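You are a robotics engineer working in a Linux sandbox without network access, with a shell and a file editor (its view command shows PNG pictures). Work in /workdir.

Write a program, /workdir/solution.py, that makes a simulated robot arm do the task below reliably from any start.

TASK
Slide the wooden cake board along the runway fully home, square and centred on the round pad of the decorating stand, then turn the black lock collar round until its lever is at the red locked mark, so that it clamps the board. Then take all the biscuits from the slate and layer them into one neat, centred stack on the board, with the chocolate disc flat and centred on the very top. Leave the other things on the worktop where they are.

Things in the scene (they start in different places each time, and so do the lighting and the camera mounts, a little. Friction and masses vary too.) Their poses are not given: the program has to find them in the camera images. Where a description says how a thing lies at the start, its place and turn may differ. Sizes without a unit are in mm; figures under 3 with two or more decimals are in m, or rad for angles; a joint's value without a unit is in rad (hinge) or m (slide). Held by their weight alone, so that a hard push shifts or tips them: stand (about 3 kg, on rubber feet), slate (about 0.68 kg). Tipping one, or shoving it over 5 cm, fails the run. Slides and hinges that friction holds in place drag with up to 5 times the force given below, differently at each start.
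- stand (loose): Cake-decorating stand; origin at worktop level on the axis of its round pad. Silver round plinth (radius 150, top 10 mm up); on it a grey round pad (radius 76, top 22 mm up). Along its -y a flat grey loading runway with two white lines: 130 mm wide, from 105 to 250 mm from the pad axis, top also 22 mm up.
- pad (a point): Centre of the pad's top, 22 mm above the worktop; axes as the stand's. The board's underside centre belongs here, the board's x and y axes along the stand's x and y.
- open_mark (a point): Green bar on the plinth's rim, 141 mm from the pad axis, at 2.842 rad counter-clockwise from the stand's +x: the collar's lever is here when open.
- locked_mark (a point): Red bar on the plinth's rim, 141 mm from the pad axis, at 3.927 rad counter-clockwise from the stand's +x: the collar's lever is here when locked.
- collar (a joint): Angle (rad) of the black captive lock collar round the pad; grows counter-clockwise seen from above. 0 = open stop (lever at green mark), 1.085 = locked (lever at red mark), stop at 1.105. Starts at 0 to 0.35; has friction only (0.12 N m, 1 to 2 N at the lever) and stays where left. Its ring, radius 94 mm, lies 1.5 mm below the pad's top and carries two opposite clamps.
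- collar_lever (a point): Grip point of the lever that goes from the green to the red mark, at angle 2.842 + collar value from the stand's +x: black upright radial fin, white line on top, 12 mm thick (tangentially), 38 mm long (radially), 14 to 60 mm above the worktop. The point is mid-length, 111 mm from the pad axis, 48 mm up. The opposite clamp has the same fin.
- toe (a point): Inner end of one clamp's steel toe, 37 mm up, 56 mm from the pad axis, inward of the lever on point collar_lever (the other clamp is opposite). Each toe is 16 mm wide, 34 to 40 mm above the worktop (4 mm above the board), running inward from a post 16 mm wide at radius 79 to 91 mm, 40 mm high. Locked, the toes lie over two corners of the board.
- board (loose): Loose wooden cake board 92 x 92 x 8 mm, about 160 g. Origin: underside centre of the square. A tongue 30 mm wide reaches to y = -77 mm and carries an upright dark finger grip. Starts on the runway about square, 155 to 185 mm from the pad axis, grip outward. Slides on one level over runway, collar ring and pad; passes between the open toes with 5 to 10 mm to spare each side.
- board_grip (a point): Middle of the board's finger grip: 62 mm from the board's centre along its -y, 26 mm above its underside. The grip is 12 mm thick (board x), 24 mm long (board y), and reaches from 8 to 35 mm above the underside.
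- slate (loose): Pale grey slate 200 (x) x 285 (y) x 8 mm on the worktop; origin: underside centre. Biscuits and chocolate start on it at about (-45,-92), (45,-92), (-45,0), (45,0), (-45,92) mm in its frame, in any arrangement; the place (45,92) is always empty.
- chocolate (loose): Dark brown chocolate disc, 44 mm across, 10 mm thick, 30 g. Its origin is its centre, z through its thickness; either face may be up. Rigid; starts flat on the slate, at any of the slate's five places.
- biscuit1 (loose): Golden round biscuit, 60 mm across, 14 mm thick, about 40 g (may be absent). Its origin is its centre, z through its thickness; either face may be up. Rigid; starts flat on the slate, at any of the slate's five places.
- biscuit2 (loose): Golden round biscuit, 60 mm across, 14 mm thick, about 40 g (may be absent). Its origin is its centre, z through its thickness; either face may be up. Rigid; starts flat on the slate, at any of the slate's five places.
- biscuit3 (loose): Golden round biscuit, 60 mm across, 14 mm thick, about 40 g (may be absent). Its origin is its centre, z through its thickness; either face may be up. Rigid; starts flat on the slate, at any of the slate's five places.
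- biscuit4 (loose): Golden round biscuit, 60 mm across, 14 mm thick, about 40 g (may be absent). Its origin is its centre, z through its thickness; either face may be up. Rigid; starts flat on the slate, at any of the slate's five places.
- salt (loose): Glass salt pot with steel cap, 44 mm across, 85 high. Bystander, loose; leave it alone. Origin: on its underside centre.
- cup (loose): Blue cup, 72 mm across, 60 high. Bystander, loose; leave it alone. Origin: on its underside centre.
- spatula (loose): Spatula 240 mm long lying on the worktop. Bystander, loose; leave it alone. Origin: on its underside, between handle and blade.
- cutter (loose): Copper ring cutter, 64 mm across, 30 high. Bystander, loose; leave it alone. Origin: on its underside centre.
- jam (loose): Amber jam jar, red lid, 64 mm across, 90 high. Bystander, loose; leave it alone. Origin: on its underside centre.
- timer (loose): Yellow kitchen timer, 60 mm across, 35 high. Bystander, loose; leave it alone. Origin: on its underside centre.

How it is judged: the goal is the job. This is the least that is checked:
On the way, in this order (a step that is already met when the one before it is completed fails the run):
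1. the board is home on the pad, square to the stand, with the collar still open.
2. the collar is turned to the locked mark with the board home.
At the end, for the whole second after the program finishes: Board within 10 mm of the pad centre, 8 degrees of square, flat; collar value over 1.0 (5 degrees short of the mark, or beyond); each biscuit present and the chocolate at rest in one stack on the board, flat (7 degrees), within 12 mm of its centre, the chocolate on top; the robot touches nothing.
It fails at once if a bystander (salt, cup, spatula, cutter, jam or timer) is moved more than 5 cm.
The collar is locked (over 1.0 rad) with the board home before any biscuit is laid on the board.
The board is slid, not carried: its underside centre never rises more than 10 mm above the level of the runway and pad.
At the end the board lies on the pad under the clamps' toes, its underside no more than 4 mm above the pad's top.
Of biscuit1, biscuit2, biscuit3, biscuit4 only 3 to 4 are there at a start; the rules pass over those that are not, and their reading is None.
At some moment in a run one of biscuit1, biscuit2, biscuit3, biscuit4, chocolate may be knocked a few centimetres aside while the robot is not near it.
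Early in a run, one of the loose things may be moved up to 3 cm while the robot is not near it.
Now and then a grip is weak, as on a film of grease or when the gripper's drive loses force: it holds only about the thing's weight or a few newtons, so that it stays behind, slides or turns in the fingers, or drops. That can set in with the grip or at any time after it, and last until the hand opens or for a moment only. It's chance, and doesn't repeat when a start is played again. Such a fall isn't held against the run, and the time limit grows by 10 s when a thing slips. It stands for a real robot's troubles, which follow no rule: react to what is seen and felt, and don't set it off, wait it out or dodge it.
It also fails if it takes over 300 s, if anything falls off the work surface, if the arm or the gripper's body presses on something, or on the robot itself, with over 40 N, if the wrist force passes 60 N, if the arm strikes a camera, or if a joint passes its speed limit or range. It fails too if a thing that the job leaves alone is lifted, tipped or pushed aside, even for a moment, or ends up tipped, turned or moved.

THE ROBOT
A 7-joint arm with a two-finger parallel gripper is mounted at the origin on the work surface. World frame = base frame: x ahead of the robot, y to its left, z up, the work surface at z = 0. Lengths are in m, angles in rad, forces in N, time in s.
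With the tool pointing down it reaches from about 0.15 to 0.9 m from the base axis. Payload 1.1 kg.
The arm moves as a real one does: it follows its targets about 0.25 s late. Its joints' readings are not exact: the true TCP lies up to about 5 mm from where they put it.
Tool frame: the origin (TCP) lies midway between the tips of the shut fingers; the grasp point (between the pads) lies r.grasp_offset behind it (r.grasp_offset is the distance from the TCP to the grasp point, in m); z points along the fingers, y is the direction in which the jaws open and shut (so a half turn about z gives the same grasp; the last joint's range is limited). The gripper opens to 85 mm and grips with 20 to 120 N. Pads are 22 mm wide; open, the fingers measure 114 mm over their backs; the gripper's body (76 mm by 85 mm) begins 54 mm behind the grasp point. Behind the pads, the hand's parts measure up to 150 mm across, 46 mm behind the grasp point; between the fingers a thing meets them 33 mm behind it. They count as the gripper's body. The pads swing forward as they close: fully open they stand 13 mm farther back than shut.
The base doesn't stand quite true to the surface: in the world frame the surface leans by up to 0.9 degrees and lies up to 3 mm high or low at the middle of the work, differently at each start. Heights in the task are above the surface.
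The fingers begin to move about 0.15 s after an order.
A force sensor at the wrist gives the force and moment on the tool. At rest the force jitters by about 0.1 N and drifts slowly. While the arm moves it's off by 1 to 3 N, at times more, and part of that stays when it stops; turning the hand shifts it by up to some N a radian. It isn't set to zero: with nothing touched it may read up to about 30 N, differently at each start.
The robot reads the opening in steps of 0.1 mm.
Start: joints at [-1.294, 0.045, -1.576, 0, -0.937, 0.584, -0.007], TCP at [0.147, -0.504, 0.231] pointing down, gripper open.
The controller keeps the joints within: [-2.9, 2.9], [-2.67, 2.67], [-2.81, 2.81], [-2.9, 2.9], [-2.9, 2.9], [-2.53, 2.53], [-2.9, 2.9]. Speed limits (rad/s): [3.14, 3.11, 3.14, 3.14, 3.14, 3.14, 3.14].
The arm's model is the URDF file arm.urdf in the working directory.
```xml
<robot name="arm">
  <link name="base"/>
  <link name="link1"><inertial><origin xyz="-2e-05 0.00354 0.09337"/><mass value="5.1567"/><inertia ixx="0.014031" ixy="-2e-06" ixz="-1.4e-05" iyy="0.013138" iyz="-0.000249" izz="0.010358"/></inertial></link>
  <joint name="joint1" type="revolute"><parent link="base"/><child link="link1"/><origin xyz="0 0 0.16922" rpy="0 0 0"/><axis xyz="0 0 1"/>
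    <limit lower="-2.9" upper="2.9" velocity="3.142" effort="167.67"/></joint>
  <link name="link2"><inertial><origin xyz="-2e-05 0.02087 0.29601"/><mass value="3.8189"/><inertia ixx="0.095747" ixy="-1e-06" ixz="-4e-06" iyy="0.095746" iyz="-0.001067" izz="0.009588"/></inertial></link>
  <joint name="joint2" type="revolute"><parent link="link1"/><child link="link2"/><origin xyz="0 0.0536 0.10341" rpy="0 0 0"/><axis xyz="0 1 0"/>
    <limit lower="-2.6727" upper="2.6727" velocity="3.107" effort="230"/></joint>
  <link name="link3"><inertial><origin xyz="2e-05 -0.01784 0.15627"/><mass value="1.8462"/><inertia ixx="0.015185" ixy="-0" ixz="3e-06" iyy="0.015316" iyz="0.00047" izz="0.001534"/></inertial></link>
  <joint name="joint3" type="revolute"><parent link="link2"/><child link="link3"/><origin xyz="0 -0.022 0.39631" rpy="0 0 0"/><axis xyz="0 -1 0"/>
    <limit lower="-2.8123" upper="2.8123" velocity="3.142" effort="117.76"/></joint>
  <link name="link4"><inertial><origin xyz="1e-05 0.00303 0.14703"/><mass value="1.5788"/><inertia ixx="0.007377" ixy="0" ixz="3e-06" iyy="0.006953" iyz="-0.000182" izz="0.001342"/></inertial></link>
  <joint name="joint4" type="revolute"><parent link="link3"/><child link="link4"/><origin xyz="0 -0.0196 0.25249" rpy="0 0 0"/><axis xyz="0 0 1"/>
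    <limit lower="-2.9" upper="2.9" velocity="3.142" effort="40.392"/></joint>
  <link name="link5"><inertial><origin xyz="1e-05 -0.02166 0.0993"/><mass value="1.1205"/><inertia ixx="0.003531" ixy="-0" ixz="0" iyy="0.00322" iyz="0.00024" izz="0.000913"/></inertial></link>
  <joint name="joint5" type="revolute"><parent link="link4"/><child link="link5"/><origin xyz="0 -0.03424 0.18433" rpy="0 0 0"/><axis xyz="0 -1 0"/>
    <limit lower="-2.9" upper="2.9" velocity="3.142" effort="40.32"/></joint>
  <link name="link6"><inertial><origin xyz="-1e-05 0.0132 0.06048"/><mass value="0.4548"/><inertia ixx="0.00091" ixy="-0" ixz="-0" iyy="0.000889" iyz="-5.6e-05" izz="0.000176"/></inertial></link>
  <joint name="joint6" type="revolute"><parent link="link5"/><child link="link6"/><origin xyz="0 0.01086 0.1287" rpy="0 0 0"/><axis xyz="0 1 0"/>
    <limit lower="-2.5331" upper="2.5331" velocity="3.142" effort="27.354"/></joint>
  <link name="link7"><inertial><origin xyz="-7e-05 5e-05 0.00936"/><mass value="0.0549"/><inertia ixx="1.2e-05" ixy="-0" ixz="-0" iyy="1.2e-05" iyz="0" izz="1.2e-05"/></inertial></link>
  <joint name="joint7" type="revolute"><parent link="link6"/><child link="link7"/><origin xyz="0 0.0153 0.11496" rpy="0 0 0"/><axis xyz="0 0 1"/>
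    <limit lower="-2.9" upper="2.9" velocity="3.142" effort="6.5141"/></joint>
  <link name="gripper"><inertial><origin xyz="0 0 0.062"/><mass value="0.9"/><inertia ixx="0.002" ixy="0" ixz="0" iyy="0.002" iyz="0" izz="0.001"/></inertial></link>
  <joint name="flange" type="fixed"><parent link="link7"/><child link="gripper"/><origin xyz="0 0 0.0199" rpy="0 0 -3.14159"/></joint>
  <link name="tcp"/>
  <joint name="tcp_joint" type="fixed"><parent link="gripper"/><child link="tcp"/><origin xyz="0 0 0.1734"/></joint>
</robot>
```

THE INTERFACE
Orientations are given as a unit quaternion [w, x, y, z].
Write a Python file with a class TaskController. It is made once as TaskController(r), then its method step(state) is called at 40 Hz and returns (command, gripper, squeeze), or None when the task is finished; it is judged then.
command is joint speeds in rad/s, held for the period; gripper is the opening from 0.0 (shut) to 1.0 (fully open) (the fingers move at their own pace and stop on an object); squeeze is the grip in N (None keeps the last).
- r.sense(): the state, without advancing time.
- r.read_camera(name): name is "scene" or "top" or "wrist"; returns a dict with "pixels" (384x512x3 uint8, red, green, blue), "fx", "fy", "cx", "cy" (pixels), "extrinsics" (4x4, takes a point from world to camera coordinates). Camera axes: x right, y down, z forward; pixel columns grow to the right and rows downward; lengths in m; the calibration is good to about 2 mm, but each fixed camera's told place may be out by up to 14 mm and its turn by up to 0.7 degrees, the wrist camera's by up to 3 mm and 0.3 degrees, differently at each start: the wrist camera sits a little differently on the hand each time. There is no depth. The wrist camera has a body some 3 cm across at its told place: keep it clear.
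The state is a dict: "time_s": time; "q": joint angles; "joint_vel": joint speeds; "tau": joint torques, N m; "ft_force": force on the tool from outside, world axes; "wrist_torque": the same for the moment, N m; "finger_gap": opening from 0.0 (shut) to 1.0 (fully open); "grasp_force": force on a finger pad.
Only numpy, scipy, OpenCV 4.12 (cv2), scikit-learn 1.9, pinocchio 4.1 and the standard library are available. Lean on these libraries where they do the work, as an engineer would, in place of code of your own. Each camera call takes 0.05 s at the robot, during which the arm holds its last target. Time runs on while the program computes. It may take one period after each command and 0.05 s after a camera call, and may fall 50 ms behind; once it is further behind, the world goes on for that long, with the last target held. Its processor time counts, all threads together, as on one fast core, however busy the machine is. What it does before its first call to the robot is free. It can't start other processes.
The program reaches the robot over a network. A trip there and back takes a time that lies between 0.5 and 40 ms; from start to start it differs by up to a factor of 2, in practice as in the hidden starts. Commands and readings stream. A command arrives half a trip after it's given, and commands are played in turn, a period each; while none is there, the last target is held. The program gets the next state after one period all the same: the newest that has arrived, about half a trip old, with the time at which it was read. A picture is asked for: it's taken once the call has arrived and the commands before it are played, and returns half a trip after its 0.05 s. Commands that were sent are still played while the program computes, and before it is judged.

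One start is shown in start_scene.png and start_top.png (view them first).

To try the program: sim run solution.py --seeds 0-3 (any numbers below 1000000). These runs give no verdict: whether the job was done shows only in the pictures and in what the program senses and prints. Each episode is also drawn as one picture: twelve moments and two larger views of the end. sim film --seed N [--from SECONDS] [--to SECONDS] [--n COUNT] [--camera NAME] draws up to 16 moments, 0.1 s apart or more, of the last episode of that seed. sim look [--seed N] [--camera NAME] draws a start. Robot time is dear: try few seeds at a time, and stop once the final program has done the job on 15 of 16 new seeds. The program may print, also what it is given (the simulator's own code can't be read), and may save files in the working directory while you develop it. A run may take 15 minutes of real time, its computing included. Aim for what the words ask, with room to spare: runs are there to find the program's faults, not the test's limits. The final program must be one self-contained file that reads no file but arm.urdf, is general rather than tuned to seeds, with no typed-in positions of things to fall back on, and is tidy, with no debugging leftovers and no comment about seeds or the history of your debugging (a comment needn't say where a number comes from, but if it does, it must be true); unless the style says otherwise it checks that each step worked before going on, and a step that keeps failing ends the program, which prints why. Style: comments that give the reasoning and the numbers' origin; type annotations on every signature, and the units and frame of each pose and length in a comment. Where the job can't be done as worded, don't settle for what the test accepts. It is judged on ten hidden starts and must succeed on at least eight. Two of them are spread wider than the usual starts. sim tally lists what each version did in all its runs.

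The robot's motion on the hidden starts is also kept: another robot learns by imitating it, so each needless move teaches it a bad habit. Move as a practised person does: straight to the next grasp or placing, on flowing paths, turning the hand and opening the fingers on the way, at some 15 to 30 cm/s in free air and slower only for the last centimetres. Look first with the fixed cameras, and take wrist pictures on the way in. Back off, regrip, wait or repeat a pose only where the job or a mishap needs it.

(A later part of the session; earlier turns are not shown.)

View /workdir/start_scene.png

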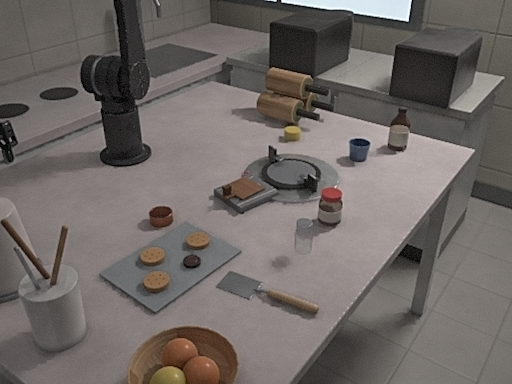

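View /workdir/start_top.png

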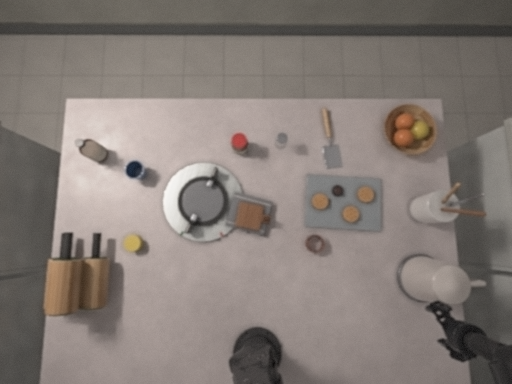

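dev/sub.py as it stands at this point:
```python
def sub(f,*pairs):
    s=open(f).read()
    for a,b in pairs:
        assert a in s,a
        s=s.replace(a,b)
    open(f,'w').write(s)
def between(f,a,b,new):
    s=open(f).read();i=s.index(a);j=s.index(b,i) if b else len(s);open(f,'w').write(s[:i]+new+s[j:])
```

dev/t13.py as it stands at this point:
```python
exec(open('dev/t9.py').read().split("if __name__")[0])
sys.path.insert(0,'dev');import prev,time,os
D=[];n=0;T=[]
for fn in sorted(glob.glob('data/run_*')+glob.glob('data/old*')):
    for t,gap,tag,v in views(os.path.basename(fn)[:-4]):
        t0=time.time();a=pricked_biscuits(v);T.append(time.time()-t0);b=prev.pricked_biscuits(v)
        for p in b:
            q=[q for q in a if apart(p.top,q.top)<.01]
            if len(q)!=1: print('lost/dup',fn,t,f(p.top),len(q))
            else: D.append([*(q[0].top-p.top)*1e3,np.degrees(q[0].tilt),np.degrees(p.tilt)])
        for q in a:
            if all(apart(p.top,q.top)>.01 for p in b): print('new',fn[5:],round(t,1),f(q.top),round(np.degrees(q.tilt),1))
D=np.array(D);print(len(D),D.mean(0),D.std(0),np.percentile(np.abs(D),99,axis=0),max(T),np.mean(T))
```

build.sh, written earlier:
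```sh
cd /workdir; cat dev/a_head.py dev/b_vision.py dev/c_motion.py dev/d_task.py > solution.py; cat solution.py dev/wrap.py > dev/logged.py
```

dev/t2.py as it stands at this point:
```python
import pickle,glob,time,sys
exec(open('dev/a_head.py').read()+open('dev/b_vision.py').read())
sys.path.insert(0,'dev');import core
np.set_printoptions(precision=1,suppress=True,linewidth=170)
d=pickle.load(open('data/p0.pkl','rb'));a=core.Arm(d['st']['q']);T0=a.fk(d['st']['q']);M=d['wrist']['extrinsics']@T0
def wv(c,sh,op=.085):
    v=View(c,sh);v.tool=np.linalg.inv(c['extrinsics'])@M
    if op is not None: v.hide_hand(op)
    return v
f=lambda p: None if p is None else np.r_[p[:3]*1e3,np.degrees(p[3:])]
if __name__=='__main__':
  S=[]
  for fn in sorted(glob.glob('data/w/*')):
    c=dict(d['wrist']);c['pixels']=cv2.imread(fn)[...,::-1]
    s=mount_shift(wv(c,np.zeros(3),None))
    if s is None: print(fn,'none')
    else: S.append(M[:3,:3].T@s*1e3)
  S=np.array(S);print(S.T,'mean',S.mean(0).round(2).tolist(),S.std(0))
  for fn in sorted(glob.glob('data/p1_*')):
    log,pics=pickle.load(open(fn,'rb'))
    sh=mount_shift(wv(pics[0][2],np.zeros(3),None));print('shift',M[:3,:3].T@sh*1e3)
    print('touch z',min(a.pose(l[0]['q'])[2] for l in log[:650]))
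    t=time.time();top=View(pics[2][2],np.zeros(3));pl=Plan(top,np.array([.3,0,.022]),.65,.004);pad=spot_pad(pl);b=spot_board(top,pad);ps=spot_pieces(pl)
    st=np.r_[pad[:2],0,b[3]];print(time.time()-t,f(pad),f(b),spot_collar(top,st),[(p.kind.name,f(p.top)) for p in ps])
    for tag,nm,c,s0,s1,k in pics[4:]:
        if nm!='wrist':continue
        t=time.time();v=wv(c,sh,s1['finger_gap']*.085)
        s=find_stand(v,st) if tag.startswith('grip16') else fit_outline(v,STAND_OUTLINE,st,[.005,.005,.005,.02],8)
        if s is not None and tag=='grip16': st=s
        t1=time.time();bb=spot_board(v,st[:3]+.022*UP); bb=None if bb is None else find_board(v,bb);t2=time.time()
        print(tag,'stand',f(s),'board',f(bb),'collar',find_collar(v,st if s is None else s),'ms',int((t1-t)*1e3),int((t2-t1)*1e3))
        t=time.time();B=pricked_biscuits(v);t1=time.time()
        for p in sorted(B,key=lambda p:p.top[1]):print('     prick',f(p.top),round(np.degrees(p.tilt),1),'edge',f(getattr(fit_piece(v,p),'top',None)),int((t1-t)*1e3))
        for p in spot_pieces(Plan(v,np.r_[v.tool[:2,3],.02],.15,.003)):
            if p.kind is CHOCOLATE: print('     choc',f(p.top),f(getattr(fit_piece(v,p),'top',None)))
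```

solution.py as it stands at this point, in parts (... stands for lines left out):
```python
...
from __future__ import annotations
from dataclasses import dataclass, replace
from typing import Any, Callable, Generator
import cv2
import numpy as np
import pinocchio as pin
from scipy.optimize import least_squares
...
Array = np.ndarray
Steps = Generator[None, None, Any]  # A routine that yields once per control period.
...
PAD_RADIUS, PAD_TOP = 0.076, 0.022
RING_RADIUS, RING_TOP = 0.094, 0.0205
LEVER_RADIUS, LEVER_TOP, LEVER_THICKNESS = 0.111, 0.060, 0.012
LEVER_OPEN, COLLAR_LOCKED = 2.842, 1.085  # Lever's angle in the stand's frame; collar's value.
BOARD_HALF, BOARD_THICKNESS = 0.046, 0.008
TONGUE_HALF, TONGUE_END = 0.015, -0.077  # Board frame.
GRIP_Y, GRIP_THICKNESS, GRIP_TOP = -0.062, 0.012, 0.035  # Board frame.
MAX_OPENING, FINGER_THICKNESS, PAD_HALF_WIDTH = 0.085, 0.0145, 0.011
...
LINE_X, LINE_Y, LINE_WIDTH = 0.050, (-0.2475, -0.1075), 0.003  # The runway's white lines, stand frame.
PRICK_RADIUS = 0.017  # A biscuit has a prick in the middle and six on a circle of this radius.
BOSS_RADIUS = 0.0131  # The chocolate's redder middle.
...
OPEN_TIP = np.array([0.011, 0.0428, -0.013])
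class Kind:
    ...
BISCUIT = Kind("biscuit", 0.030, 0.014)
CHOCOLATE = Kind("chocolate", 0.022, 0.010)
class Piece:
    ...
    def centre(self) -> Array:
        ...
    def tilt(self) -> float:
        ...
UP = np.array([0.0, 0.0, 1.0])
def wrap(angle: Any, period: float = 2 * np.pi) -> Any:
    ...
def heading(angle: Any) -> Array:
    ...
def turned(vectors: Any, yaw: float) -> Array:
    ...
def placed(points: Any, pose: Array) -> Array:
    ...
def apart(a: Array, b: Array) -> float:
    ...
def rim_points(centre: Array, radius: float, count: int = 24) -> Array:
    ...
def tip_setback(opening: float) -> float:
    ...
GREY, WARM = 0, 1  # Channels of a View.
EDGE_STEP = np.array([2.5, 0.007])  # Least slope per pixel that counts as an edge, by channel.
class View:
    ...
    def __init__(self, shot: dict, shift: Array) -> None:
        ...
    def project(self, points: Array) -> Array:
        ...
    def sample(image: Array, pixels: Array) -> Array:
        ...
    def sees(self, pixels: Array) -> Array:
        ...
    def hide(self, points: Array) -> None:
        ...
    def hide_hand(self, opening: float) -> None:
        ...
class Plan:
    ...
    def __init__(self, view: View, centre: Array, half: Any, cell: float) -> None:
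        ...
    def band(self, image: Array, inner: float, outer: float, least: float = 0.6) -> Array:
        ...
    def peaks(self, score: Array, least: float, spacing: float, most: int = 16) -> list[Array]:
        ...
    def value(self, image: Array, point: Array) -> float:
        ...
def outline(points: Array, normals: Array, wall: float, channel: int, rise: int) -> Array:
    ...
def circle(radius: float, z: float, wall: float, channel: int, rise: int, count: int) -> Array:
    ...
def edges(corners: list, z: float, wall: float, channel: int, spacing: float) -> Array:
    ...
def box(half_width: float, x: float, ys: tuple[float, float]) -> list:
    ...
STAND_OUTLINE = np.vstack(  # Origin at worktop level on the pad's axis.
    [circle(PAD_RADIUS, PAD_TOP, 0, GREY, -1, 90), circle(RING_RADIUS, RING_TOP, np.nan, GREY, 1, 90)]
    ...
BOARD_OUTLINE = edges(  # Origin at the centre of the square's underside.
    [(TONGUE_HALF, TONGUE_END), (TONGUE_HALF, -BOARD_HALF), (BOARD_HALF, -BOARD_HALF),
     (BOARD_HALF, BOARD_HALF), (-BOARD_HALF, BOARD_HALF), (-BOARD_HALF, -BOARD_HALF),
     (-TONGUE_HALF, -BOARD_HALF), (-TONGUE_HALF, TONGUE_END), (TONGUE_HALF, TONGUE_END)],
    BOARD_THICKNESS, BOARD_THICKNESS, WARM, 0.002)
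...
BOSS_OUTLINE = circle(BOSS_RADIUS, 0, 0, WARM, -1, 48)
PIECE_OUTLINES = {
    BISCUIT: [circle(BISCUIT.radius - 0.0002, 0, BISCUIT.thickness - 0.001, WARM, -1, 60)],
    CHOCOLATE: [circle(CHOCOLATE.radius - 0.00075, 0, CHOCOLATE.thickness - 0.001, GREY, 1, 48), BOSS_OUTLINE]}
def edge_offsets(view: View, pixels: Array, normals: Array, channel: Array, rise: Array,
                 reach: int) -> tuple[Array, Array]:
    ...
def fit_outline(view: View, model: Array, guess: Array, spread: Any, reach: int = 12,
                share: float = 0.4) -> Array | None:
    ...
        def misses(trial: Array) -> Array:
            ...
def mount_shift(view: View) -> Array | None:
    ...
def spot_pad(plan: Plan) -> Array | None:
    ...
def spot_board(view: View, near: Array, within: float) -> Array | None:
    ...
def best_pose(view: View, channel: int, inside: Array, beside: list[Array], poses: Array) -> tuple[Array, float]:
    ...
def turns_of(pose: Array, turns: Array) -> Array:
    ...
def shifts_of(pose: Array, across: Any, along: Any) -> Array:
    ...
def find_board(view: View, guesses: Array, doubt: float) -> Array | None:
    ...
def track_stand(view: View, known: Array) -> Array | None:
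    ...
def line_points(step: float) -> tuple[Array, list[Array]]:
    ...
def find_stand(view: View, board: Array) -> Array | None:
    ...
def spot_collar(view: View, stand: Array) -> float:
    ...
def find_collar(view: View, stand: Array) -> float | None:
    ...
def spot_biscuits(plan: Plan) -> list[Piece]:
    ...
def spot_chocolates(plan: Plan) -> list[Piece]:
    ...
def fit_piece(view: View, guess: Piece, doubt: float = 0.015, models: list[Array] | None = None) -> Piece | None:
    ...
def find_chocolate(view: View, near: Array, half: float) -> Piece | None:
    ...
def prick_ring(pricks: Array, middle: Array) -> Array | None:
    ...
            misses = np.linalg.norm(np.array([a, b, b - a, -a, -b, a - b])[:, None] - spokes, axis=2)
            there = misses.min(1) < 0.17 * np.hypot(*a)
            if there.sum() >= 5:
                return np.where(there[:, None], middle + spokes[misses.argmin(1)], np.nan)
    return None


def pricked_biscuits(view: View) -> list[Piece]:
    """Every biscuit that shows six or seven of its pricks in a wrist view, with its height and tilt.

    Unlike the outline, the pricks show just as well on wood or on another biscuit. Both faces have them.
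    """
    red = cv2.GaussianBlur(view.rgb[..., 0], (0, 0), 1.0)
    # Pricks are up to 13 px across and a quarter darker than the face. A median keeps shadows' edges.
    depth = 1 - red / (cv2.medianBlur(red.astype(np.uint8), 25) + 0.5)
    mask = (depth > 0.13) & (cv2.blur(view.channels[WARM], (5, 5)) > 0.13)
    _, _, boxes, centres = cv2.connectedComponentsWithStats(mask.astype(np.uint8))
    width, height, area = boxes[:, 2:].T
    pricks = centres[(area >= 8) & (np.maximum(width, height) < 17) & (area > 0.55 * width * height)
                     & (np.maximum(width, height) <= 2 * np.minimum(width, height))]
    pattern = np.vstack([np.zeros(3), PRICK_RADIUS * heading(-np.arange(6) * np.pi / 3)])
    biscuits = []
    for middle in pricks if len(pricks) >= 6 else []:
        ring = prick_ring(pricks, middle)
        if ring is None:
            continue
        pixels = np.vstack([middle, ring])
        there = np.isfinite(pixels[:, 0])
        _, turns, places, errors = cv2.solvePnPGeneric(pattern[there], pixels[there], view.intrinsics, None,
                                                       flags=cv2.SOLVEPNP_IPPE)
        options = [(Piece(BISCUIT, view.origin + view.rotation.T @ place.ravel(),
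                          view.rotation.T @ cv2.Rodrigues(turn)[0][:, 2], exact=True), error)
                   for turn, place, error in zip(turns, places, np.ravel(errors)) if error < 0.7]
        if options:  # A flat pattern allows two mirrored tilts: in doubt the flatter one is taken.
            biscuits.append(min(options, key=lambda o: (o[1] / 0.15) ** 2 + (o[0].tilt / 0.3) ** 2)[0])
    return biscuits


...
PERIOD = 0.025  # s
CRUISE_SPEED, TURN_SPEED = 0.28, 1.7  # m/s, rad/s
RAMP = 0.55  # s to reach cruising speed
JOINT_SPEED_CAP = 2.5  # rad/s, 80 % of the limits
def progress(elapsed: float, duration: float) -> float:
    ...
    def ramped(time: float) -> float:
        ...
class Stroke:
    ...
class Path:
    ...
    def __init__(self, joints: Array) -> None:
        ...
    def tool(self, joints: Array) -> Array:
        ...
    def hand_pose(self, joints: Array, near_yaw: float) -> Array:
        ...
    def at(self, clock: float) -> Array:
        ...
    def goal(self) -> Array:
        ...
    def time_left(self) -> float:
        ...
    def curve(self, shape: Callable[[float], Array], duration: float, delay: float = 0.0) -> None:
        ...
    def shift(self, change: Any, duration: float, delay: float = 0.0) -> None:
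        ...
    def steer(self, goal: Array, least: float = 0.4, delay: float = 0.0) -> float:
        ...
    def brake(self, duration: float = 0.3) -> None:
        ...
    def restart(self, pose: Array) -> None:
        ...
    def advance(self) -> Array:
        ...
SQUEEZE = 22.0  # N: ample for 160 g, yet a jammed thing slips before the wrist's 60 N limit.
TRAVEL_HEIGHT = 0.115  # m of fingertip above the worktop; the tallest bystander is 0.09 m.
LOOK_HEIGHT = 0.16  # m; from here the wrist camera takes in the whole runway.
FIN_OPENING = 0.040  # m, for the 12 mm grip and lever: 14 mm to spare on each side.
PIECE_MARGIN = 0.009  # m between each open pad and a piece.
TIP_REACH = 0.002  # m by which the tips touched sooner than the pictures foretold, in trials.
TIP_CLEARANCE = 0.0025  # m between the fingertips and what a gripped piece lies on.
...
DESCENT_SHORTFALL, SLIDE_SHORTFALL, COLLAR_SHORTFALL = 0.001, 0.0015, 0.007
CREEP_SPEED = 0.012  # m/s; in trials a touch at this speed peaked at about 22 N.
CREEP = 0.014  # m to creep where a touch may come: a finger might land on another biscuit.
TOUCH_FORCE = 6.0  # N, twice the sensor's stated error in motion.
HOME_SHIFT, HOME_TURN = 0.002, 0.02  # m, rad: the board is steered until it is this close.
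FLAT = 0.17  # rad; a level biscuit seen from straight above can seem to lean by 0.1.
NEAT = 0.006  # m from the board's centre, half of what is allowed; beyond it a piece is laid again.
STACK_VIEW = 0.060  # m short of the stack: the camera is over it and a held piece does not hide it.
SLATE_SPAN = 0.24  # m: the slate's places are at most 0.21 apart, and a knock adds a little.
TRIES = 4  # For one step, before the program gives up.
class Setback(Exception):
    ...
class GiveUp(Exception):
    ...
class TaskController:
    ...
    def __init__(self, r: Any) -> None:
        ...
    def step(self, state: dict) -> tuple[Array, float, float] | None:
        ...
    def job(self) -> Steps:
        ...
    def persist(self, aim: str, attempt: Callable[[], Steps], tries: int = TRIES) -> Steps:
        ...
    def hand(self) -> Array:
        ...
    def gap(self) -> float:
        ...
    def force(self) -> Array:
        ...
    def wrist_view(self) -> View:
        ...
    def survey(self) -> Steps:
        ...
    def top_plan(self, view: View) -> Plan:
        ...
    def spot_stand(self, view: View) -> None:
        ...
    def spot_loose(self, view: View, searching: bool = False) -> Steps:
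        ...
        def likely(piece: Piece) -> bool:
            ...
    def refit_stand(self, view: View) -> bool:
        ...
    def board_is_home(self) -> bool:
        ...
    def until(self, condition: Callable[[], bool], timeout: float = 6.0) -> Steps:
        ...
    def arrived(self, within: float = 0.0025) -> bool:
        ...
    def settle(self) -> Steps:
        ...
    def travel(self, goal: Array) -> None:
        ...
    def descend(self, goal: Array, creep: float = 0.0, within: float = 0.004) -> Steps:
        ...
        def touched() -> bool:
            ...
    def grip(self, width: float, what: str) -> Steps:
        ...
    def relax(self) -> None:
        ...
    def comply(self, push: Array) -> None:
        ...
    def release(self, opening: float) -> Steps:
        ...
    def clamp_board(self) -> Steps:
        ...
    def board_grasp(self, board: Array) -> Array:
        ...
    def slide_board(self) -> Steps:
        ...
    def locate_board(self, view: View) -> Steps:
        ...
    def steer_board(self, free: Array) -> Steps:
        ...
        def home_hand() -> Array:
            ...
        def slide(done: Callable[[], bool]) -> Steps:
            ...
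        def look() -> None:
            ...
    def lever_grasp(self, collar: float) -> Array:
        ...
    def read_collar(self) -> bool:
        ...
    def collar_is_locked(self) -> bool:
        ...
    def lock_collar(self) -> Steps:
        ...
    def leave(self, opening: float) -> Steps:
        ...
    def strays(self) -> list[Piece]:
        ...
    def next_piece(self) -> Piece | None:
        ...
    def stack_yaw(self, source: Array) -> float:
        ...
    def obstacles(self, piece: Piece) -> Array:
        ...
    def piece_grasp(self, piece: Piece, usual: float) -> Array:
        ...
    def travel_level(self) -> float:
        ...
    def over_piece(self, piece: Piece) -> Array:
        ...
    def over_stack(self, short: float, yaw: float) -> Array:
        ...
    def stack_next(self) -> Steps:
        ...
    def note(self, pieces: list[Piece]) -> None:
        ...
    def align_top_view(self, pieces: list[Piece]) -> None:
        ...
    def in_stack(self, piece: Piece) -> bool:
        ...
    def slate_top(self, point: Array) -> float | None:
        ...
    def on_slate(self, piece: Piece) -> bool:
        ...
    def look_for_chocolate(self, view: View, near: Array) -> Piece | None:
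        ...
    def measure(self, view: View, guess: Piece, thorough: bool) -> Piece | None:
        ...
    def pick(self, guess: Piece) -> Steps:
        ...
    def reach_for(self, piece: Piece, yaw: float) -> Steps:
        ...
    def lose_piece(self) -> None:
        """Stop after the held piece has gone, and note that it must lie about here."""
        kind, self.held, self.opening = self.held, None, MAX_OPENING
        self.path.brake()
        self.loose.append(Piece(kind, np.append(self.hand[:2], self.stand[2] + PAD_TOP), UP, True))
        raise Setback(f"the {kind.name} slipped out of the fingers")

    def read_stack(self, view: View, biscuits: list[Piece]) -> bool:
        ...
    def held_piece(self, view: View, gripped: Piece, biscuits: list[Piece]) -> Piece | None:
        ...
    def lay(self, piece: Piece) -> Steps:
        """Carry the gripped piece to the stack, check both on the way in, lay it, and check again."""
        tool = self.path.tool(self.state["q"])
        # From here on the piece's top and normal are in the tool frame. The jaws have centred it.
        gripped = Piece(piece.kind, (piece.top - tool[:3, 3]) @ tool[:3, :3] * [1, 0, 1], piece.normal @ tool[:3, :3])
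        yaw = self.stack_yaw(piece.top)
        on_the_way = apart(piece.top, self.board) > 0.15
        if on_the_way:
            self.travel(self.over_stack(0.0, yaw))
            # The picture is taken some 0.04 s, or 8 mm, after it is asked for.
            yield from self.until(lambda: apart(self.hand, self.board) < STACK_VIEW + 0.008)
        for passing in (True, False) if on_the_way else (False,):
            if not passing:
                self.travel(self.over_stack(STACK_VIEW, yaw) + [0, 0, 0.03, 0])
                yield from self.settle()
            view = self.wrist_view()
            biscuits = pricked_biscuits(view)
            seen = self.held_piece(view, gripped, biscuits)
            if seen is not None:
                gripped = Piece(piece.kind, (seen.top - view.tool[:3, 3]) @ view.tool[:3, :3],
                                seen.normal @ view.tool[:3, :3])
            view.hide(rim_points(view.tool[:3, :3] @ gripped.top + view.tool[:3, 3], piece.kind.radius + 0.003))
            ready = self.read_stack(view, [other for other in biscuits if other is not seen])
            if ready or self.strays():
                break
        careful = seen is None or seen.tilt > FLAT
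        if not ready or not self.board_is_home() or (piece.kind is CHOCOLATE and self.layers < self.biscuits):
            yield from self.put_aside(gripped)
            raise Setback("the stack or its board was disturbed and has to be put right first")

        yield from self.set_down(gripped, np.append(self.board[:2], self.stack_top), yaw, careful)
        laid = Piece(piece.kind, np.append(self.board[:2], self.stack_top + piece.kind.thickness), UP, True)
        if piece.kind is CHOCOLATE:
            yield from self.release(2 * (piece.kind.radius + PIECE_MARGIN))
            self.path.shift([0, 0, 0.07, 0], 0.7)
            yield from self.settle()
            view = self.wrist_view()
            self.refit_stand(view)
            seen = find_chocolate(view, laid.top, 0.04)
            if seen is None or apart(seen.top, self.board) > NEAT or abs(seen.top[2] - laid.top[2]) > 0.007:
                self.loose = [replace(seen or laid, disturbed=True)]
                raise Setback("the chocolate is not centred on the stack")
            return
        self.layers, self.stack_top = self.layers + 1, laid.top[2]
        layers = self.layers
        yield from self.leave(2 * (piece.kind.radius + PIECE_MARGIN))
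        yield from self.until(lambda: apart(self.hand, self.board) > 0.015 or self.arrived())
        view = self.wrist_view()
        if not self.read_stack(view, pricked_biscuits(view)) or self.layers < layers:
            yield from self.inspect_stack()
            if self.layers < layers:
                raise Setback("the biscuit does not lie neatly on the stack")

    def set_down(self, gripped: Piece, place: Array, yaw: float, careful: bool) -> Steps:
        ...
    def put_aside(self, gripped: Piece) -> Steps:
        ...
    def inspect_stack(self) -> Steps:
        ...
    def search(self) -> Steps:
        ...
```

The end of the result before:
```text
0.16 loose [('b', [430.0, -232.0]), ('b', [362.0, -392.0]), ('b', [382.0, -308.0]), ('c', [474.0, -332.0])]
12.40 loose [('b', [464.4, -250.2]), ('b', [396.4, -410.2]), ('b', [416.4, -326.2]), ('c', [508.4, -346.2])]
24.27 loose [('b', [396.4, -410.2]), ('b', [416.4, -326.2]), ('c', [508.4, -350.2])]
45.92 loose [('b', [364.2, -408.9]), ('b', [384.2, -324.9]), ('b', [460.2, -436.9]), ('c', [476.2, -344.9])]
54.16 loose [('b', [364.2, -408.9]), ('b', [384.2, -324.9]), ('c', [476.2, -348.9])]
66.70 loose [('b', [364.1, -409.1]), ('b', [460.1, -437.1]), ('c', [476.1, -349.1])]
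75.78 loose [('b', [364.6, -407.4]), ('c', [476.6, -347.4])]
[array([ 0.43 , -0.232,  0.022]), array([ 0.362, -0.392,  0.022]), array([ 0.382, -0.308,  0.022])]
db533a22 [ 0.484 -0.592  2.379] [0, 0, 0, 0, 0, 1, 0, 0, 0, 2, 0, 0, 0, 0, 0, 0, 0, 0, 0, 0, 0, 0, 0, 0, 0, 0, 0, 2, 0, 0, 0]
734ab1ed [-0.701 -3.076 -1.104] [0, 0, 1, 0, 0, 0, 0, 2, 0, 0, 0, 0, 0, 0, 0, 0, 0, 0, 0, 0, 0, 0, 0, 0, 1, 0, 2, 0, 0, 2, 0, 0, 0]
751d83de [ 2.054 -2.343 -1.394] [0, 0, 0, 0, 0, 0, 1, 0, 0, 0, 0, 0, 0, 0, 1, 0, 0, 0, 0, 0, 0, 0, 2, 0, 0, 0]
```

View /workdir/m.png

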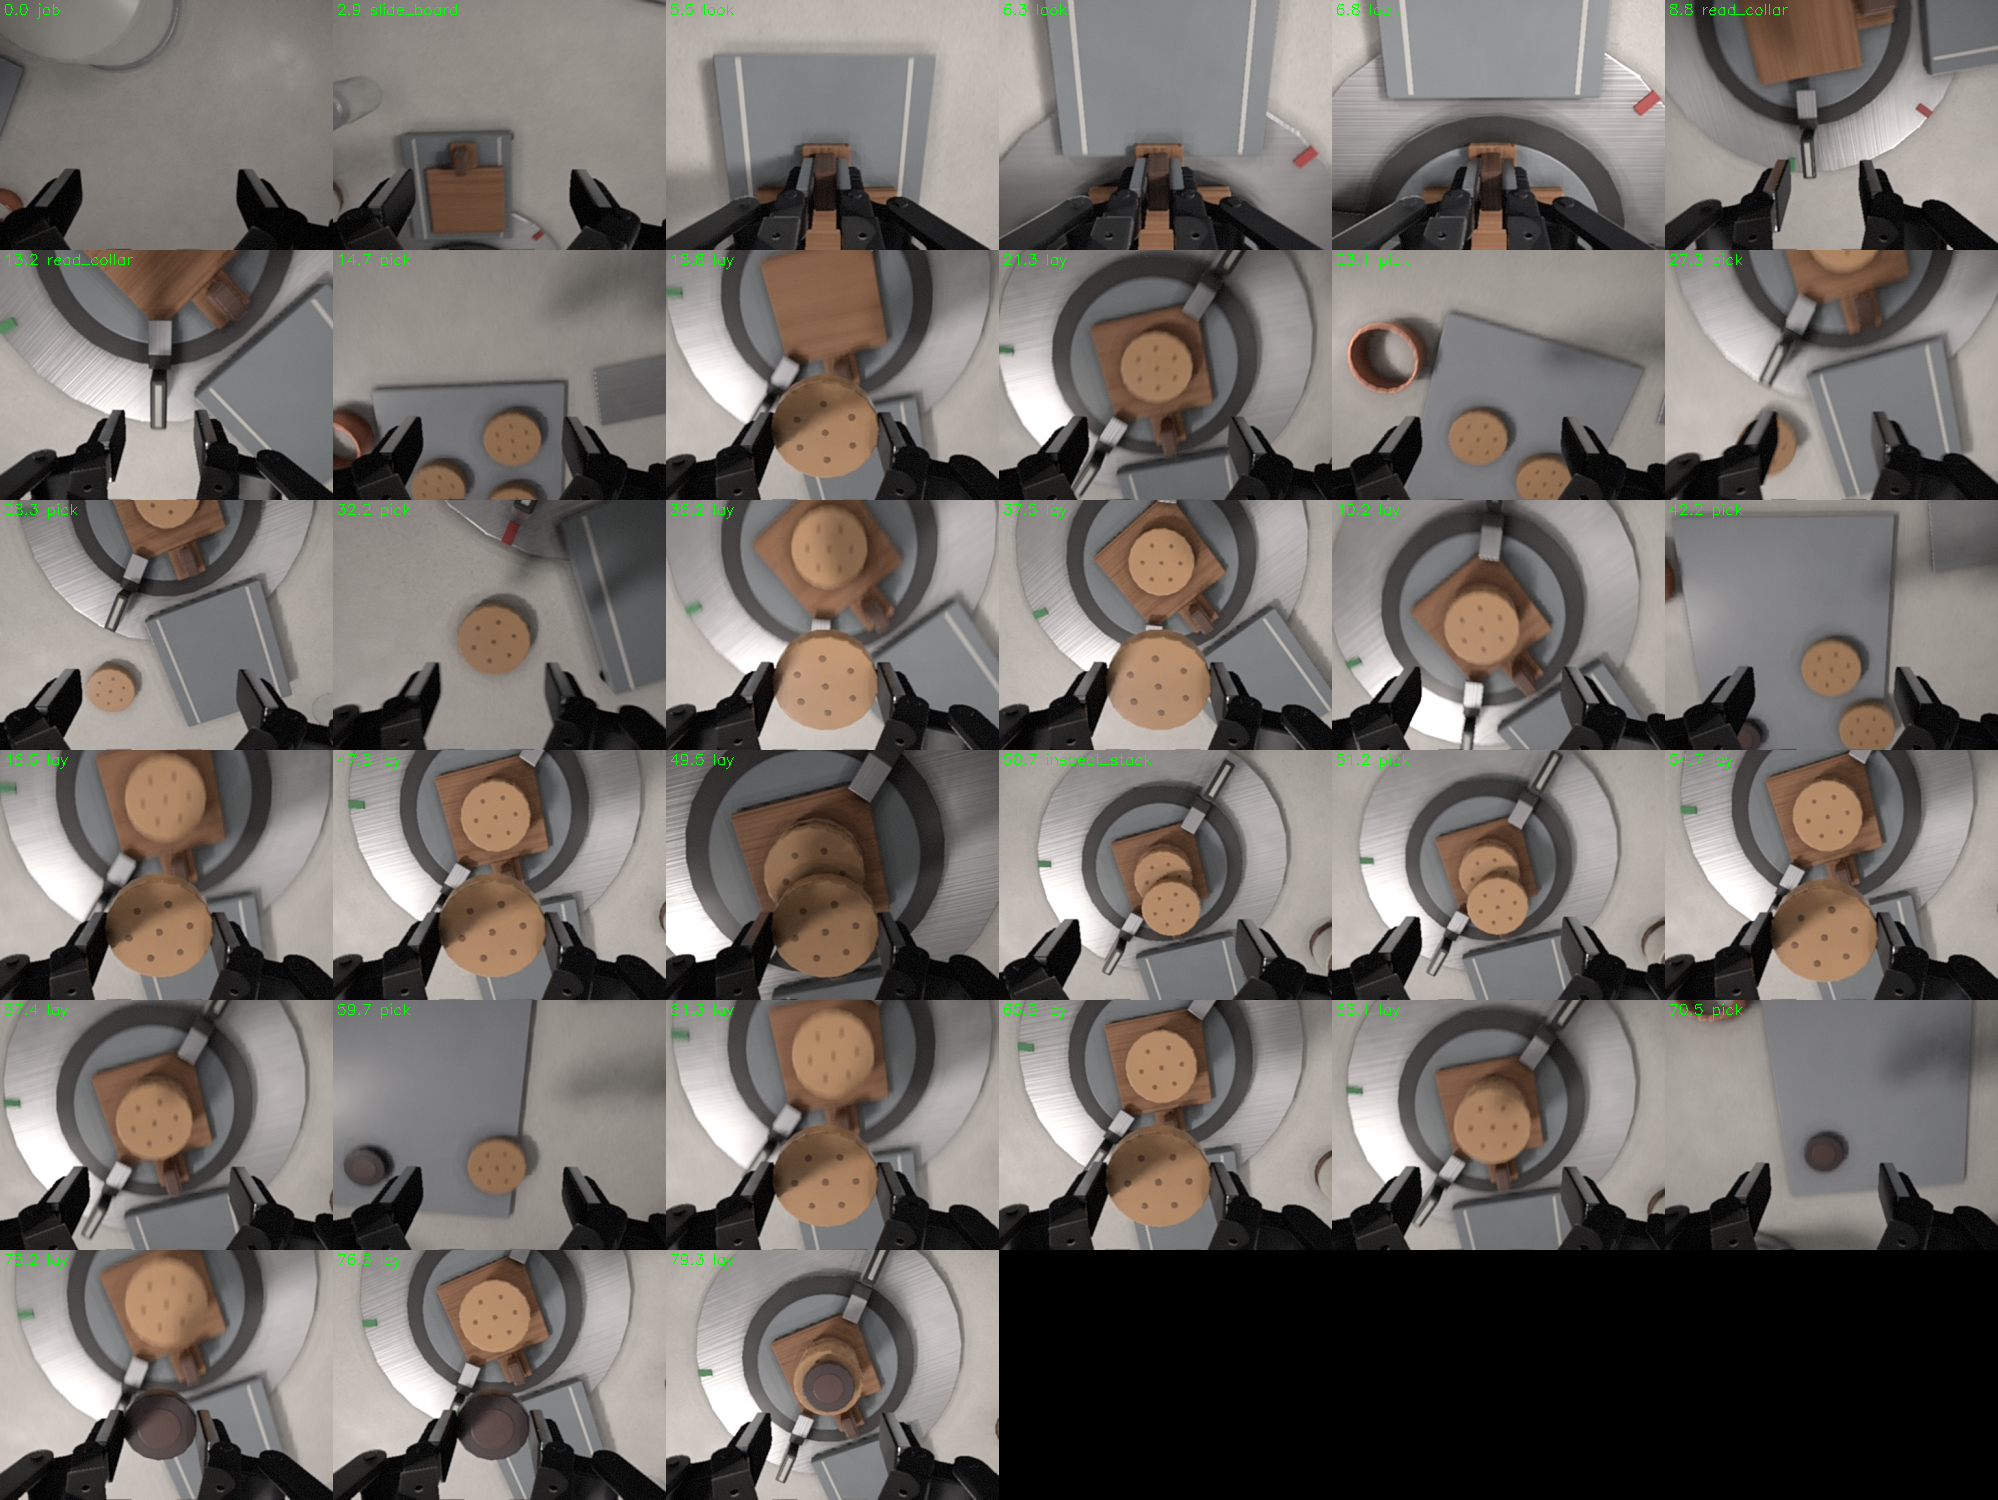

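```bash
cd /workdir; cp solution.py dev/prev.py; python3 - <<'E'
import sys;sys.path.insert(0,'dev')
from sub import *
V='dev/b_vision.py';T='dev/d_task.py'
between(V,'def pricked_biscuits',None,'''def biscuit_at(view: View, middle: Array, ring: Array) -> Piece | None:
    """The biscuit whose middle prick and ring of pricks lie at these pixels, if they fit one."""
    pattern = np.vstack([np.zeros(3), PRICK_RADIUS * heading(-np.arange(6) * np.pi / 3)])
    pixels = np.vstack([middle, ring])
    there = np.isfinite(pixels[:, 0])
    _, turns, places, errors = cv2.solvePnPGeneric(pattern[there], pixels[there], view.intrinsics, None,
                                                   flags=cv2.SOLVEPNP_IPPE)
    options = [(Piece(BISCUIT, view.origin + view.rotation.T @ place.ravel(),
                      view.rotation.T @ cv2.Rodrigues(turn)[0][:, 2], exact=True), error)
               for turn, place, error in zip(turns, places, np.ravel(errors)) if error < 0.7]
    # A flat pattern allows two mirrored tilts: in doubt the flatter one is taken.
    return min(options, key=lambda o: (o[1] / 0.15) ** 2 + (o[0].tilt / 0.3) ** 2)[0] if options else None


def pricked_biscuits(view: View) -> list[Piece]:
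    """Every biscuit that shows six or seven of its pricks in a wrist view, with its height and tilt.

    Unlike the outline, the pricks show just as well on wood or on another biscuit. Both faces have them.
    """
    red = cv2.GaussianBlur(view.rgb[..., 0], (0, 0), 1.3)
    depth = 1 - red / (cv2.medianBlur(red.astype(np.uint8), 25) + 0.5)  # A median keeps shadows' edges.
    golden = cv2.blur(view.channels[WARM], (5, 5)) > 0.13
    biscuits: list[Piece] = []
    # Sharp pricks are up to 13 px across and a quarter darker than the face. In dim light the
    # exposure is long, and motion draws them out into faint streaks: hence the second pass.
    for least, longest, slimmest in ((0.13, 17, 2), (0.05, 40, 6)):
        _, _, boxes, centres = cv2.connectedComponentsWithStats(((depth > least) & golden).astype(np.uint8))
        short, long = np.sort(boxes[:, 2:4], axis=1).T
        pricks = centres[(boxes[:, 4] > np.maximum(8, 0.35 * short * long)) & (short >= 3)
                         & (long < np.minimum(longest, slimmest * short))]
        for middle in pricks if len(pricks) >= 6 else []:
            ring = prick_ring(pricks, middle)
            biscuit = None if ring is None else biscuit_at(view, middle, ring)
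            if biscuit is not None and all(np.hypot(*(view.project(other.top) - middle)) > 15 for other in biscuits):
                biscuits.append(biscuit)
    return biscuits


''')
sub(T,("self.stand[2] + PAD_TOP), UP, True))","self.stand[2] + PAD_TOP), UP, disturbed=True))"),
("piece.kind.thickness), UP, True)","piece.kind.thickness), UP)"))
E
sh dev/build.sh; python3 dev/t13.py; python3 - <<'E'
import pickle,sys;sys.path.insert(0,'.')
from solution import *
np.set_printoptions(precision=3,suppress=True)
log,pics,ev,M,sh=pickle.load(open('data/run_db533a22.pkl','rb'));out=[]
for tag,n,c,st,k in pics:
    if n!='top':continue
    v=View(c,np.zeros(3));plan=Plan(v,np.array([.45,0,.022]),(.42,.66),.004)
    raw=v.sample(v.rgb,plan.pixels);raw/=np.median(raw[::4,::4],axis=(0,1))
    w=np.minimum(plan.band(plan.warm, 0, 0.012), plan.band(plan.warm, 0.018, 0.027))-plan.band(plan.warm, 0.034, 0.042, 0.3)
    r,g,b=cv2.split(cv2.blur(raw,(9,9)));h=(g-b)/np.maximum(r-b,1e-3)
    print([(p[:2],round(plan.value(w,p),2),round(plan.value(h,p),2)) for p in plan.peaks(w,.03,.05,40) if p[1]<-.35 and p[0]<.6],len(plan.peaks(w,.07,.05,40)))
    out.append(cv2.resize(c['pixels'][150:270,310:430,::-1],None,fx=4,fy=4))
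cv2.imwrite('m.png',np.hstack(out[:4]))
E
```

View /workdir/m.png

```text
new run_734ab1ed.pkl 14.7 [ 435.6 -328.9   17.9] 0.5
new run_734ab1ed.pkl 36.2 [609.7 205.1  41.4] 2.9
new run_734ab1ed.pkl 46.5 [607.3 204.1  54.1] 1.2
new run_734ab1ed.pkl 64.3 [607.  205.   69.3] 6.9
new run_734ab1ed.pkl 75.2 [607.9 204.6  83.4] 7.1
287 [-0.  -0.  -0.1  1.8  1.9] [0.1 0.2 0.5 2.4 2.4] [ 0.5  0.8  1.6 11.8 11.5] 0.016857624053955078 0.009924858061384026
[(array([ 0.362, -0.392]), 0.15, 0.44), (array([ 0.458, -0.42 ]), 0.12, 0.41)] 9
[(array([ 0.362, -0.392]), 0.15, 0.45), (array([ 0.458, -0.416]), 0.12, 0.42)] 10
[(array([ 0.362, -0.392]), 0.15, 0.44), (array([ 0.458, -0.42 ]), 0.12, 0.42)] 9
[(array([ 0.362, -0.392]), 0.15, 0.45), (array([ 0.458, -0.42 ]), 0.12, 0.43)] 9
[(array([ 0.362, -0.392]), 0.15, 0.44), (array([ 0.458, -0.42 ]), 0.12, 0.42)] 8
[(array([ 0.362, -0.392]), 0.15, 0.44), (array([ 0.458, -0.42 ]), 0.12, 0.42)] 8
[(array([ 0.362, -0.392]), 0.15, 0.44)] 6
```

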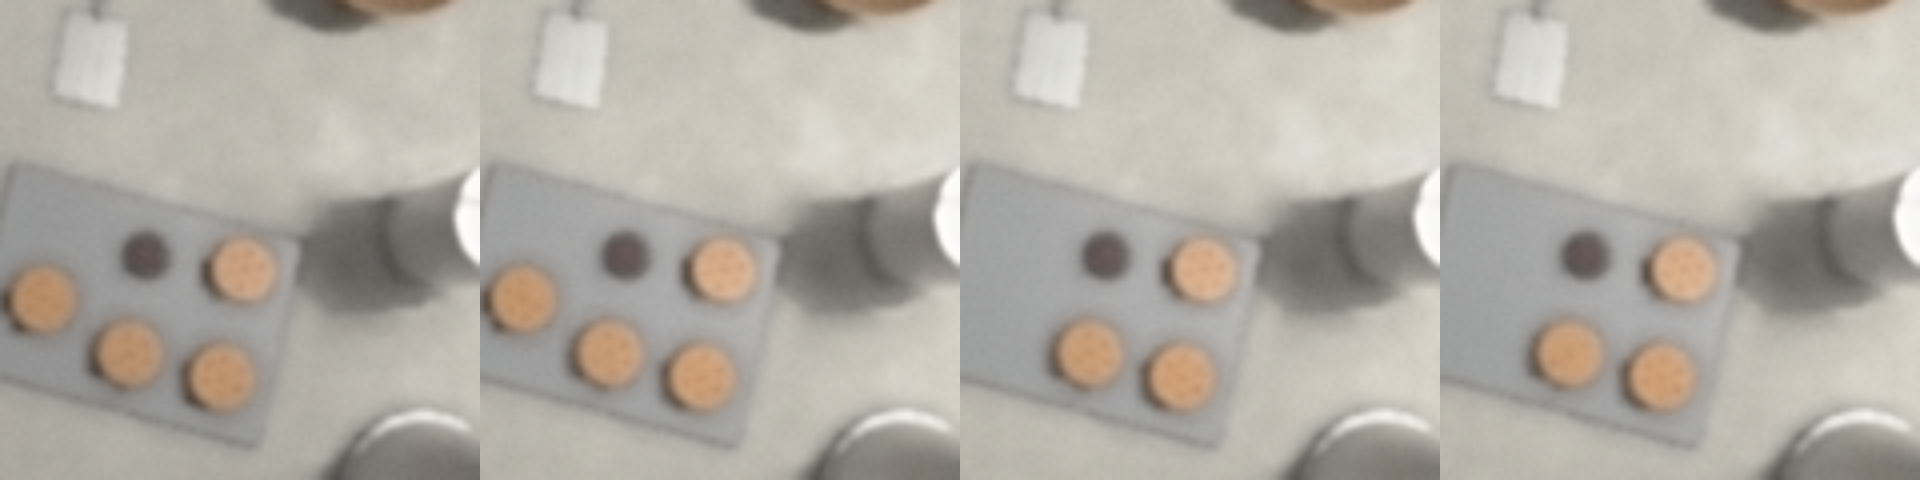

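```bash
cd /workdir; cat > dev/t14.py <<'E'
import pickle,glob,sys;sys.path.insert(0,'.')
from solution import *
np.set_printoptions(precision=2,suppress=True,linewidth=160)
d=pickle.load(open('data/p0.pkl','rb'));S=[]
for f in sorted(glob.glob('data/t/*')):
    c=dict(d['top']);c['pixels']=cv2.imread(f)[...,::-1];S.append(c)
for f in glob.glob('data/run_*')+glob.glob('data/old_*'): S.append(pickle.load(open(f,'rb'))[1][1][2])
A=[]
for c in S:
    v=View(c,np.zeros(3));plan=Plan(v,np.array([.45,0,.022]),(.42,.66),.004)
    raw=v.sample(v.rgb,plan.pixels);raw/=np.median(raw[::4,::4],axis=(0,1));ring=plan.band(plan.warm, 0.034, 0.042, 0.3)
    w=np.minimum(plan.band(plan.warm, 0, 0.012), plan.band(plan.warm, 0.018, 0.027))-ring
    r,g,b=cv2.split(cv2.blur(raw,(9,9)));h=(g-b)/np.maximum(r-b,1e-3)
    for p in plan.peaks(w,.05,.05,40): A.append([*p[:2],plan.value(w,p),plan.value(h,p),plan.value(ring,p)])
A=np.array(A);near=(A[:,1]<-.08)&(A[:,1]>-.55)&(A[:,0]<.68);good=near&(A[:,2]>.1)&(A[:,3]>.38)
print(good.sum(),A[good].min(0),A[good].max(0));print('near others\n',A[near&~good]);o=A[~near&(A[:,3]>.3)&(A[:,3]<.68)&(A[:,2]>.07)];print(len(o),o[o[:,4]<.07])
E
python3 dev/t14.py
```

```text
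150 [ 0.34 -0.48  0.11  0.41 -0.01] [ 0.64 -0.09  0.17  0.54  0.02]
near others
 [[ 0.62 -0.1   0.05  0.36  0.07]
 [ 0.55 -0.1   0.06  0.37  0.12]
 [ 0.67 -0.12  0.06  0.38  0.12]
 [ 0.67 -0.11  0.06  0.41  0.11]
 [ 0.66 -0.11  0.06  0.39  0.13]]
73 [[0.74 0.61 0.08 0.32 0.04]
 [0.76 0.6  0.08 0.33 0.03]
 [0.77 0.61 0.08 0.36 0.03]
 [0.72 0.59 0.1  0.3  0.04]
 [0.73 0.63 0.07 0.38 0.03]
 [0.72 0.62 0.07 0.32 0.03]]
```

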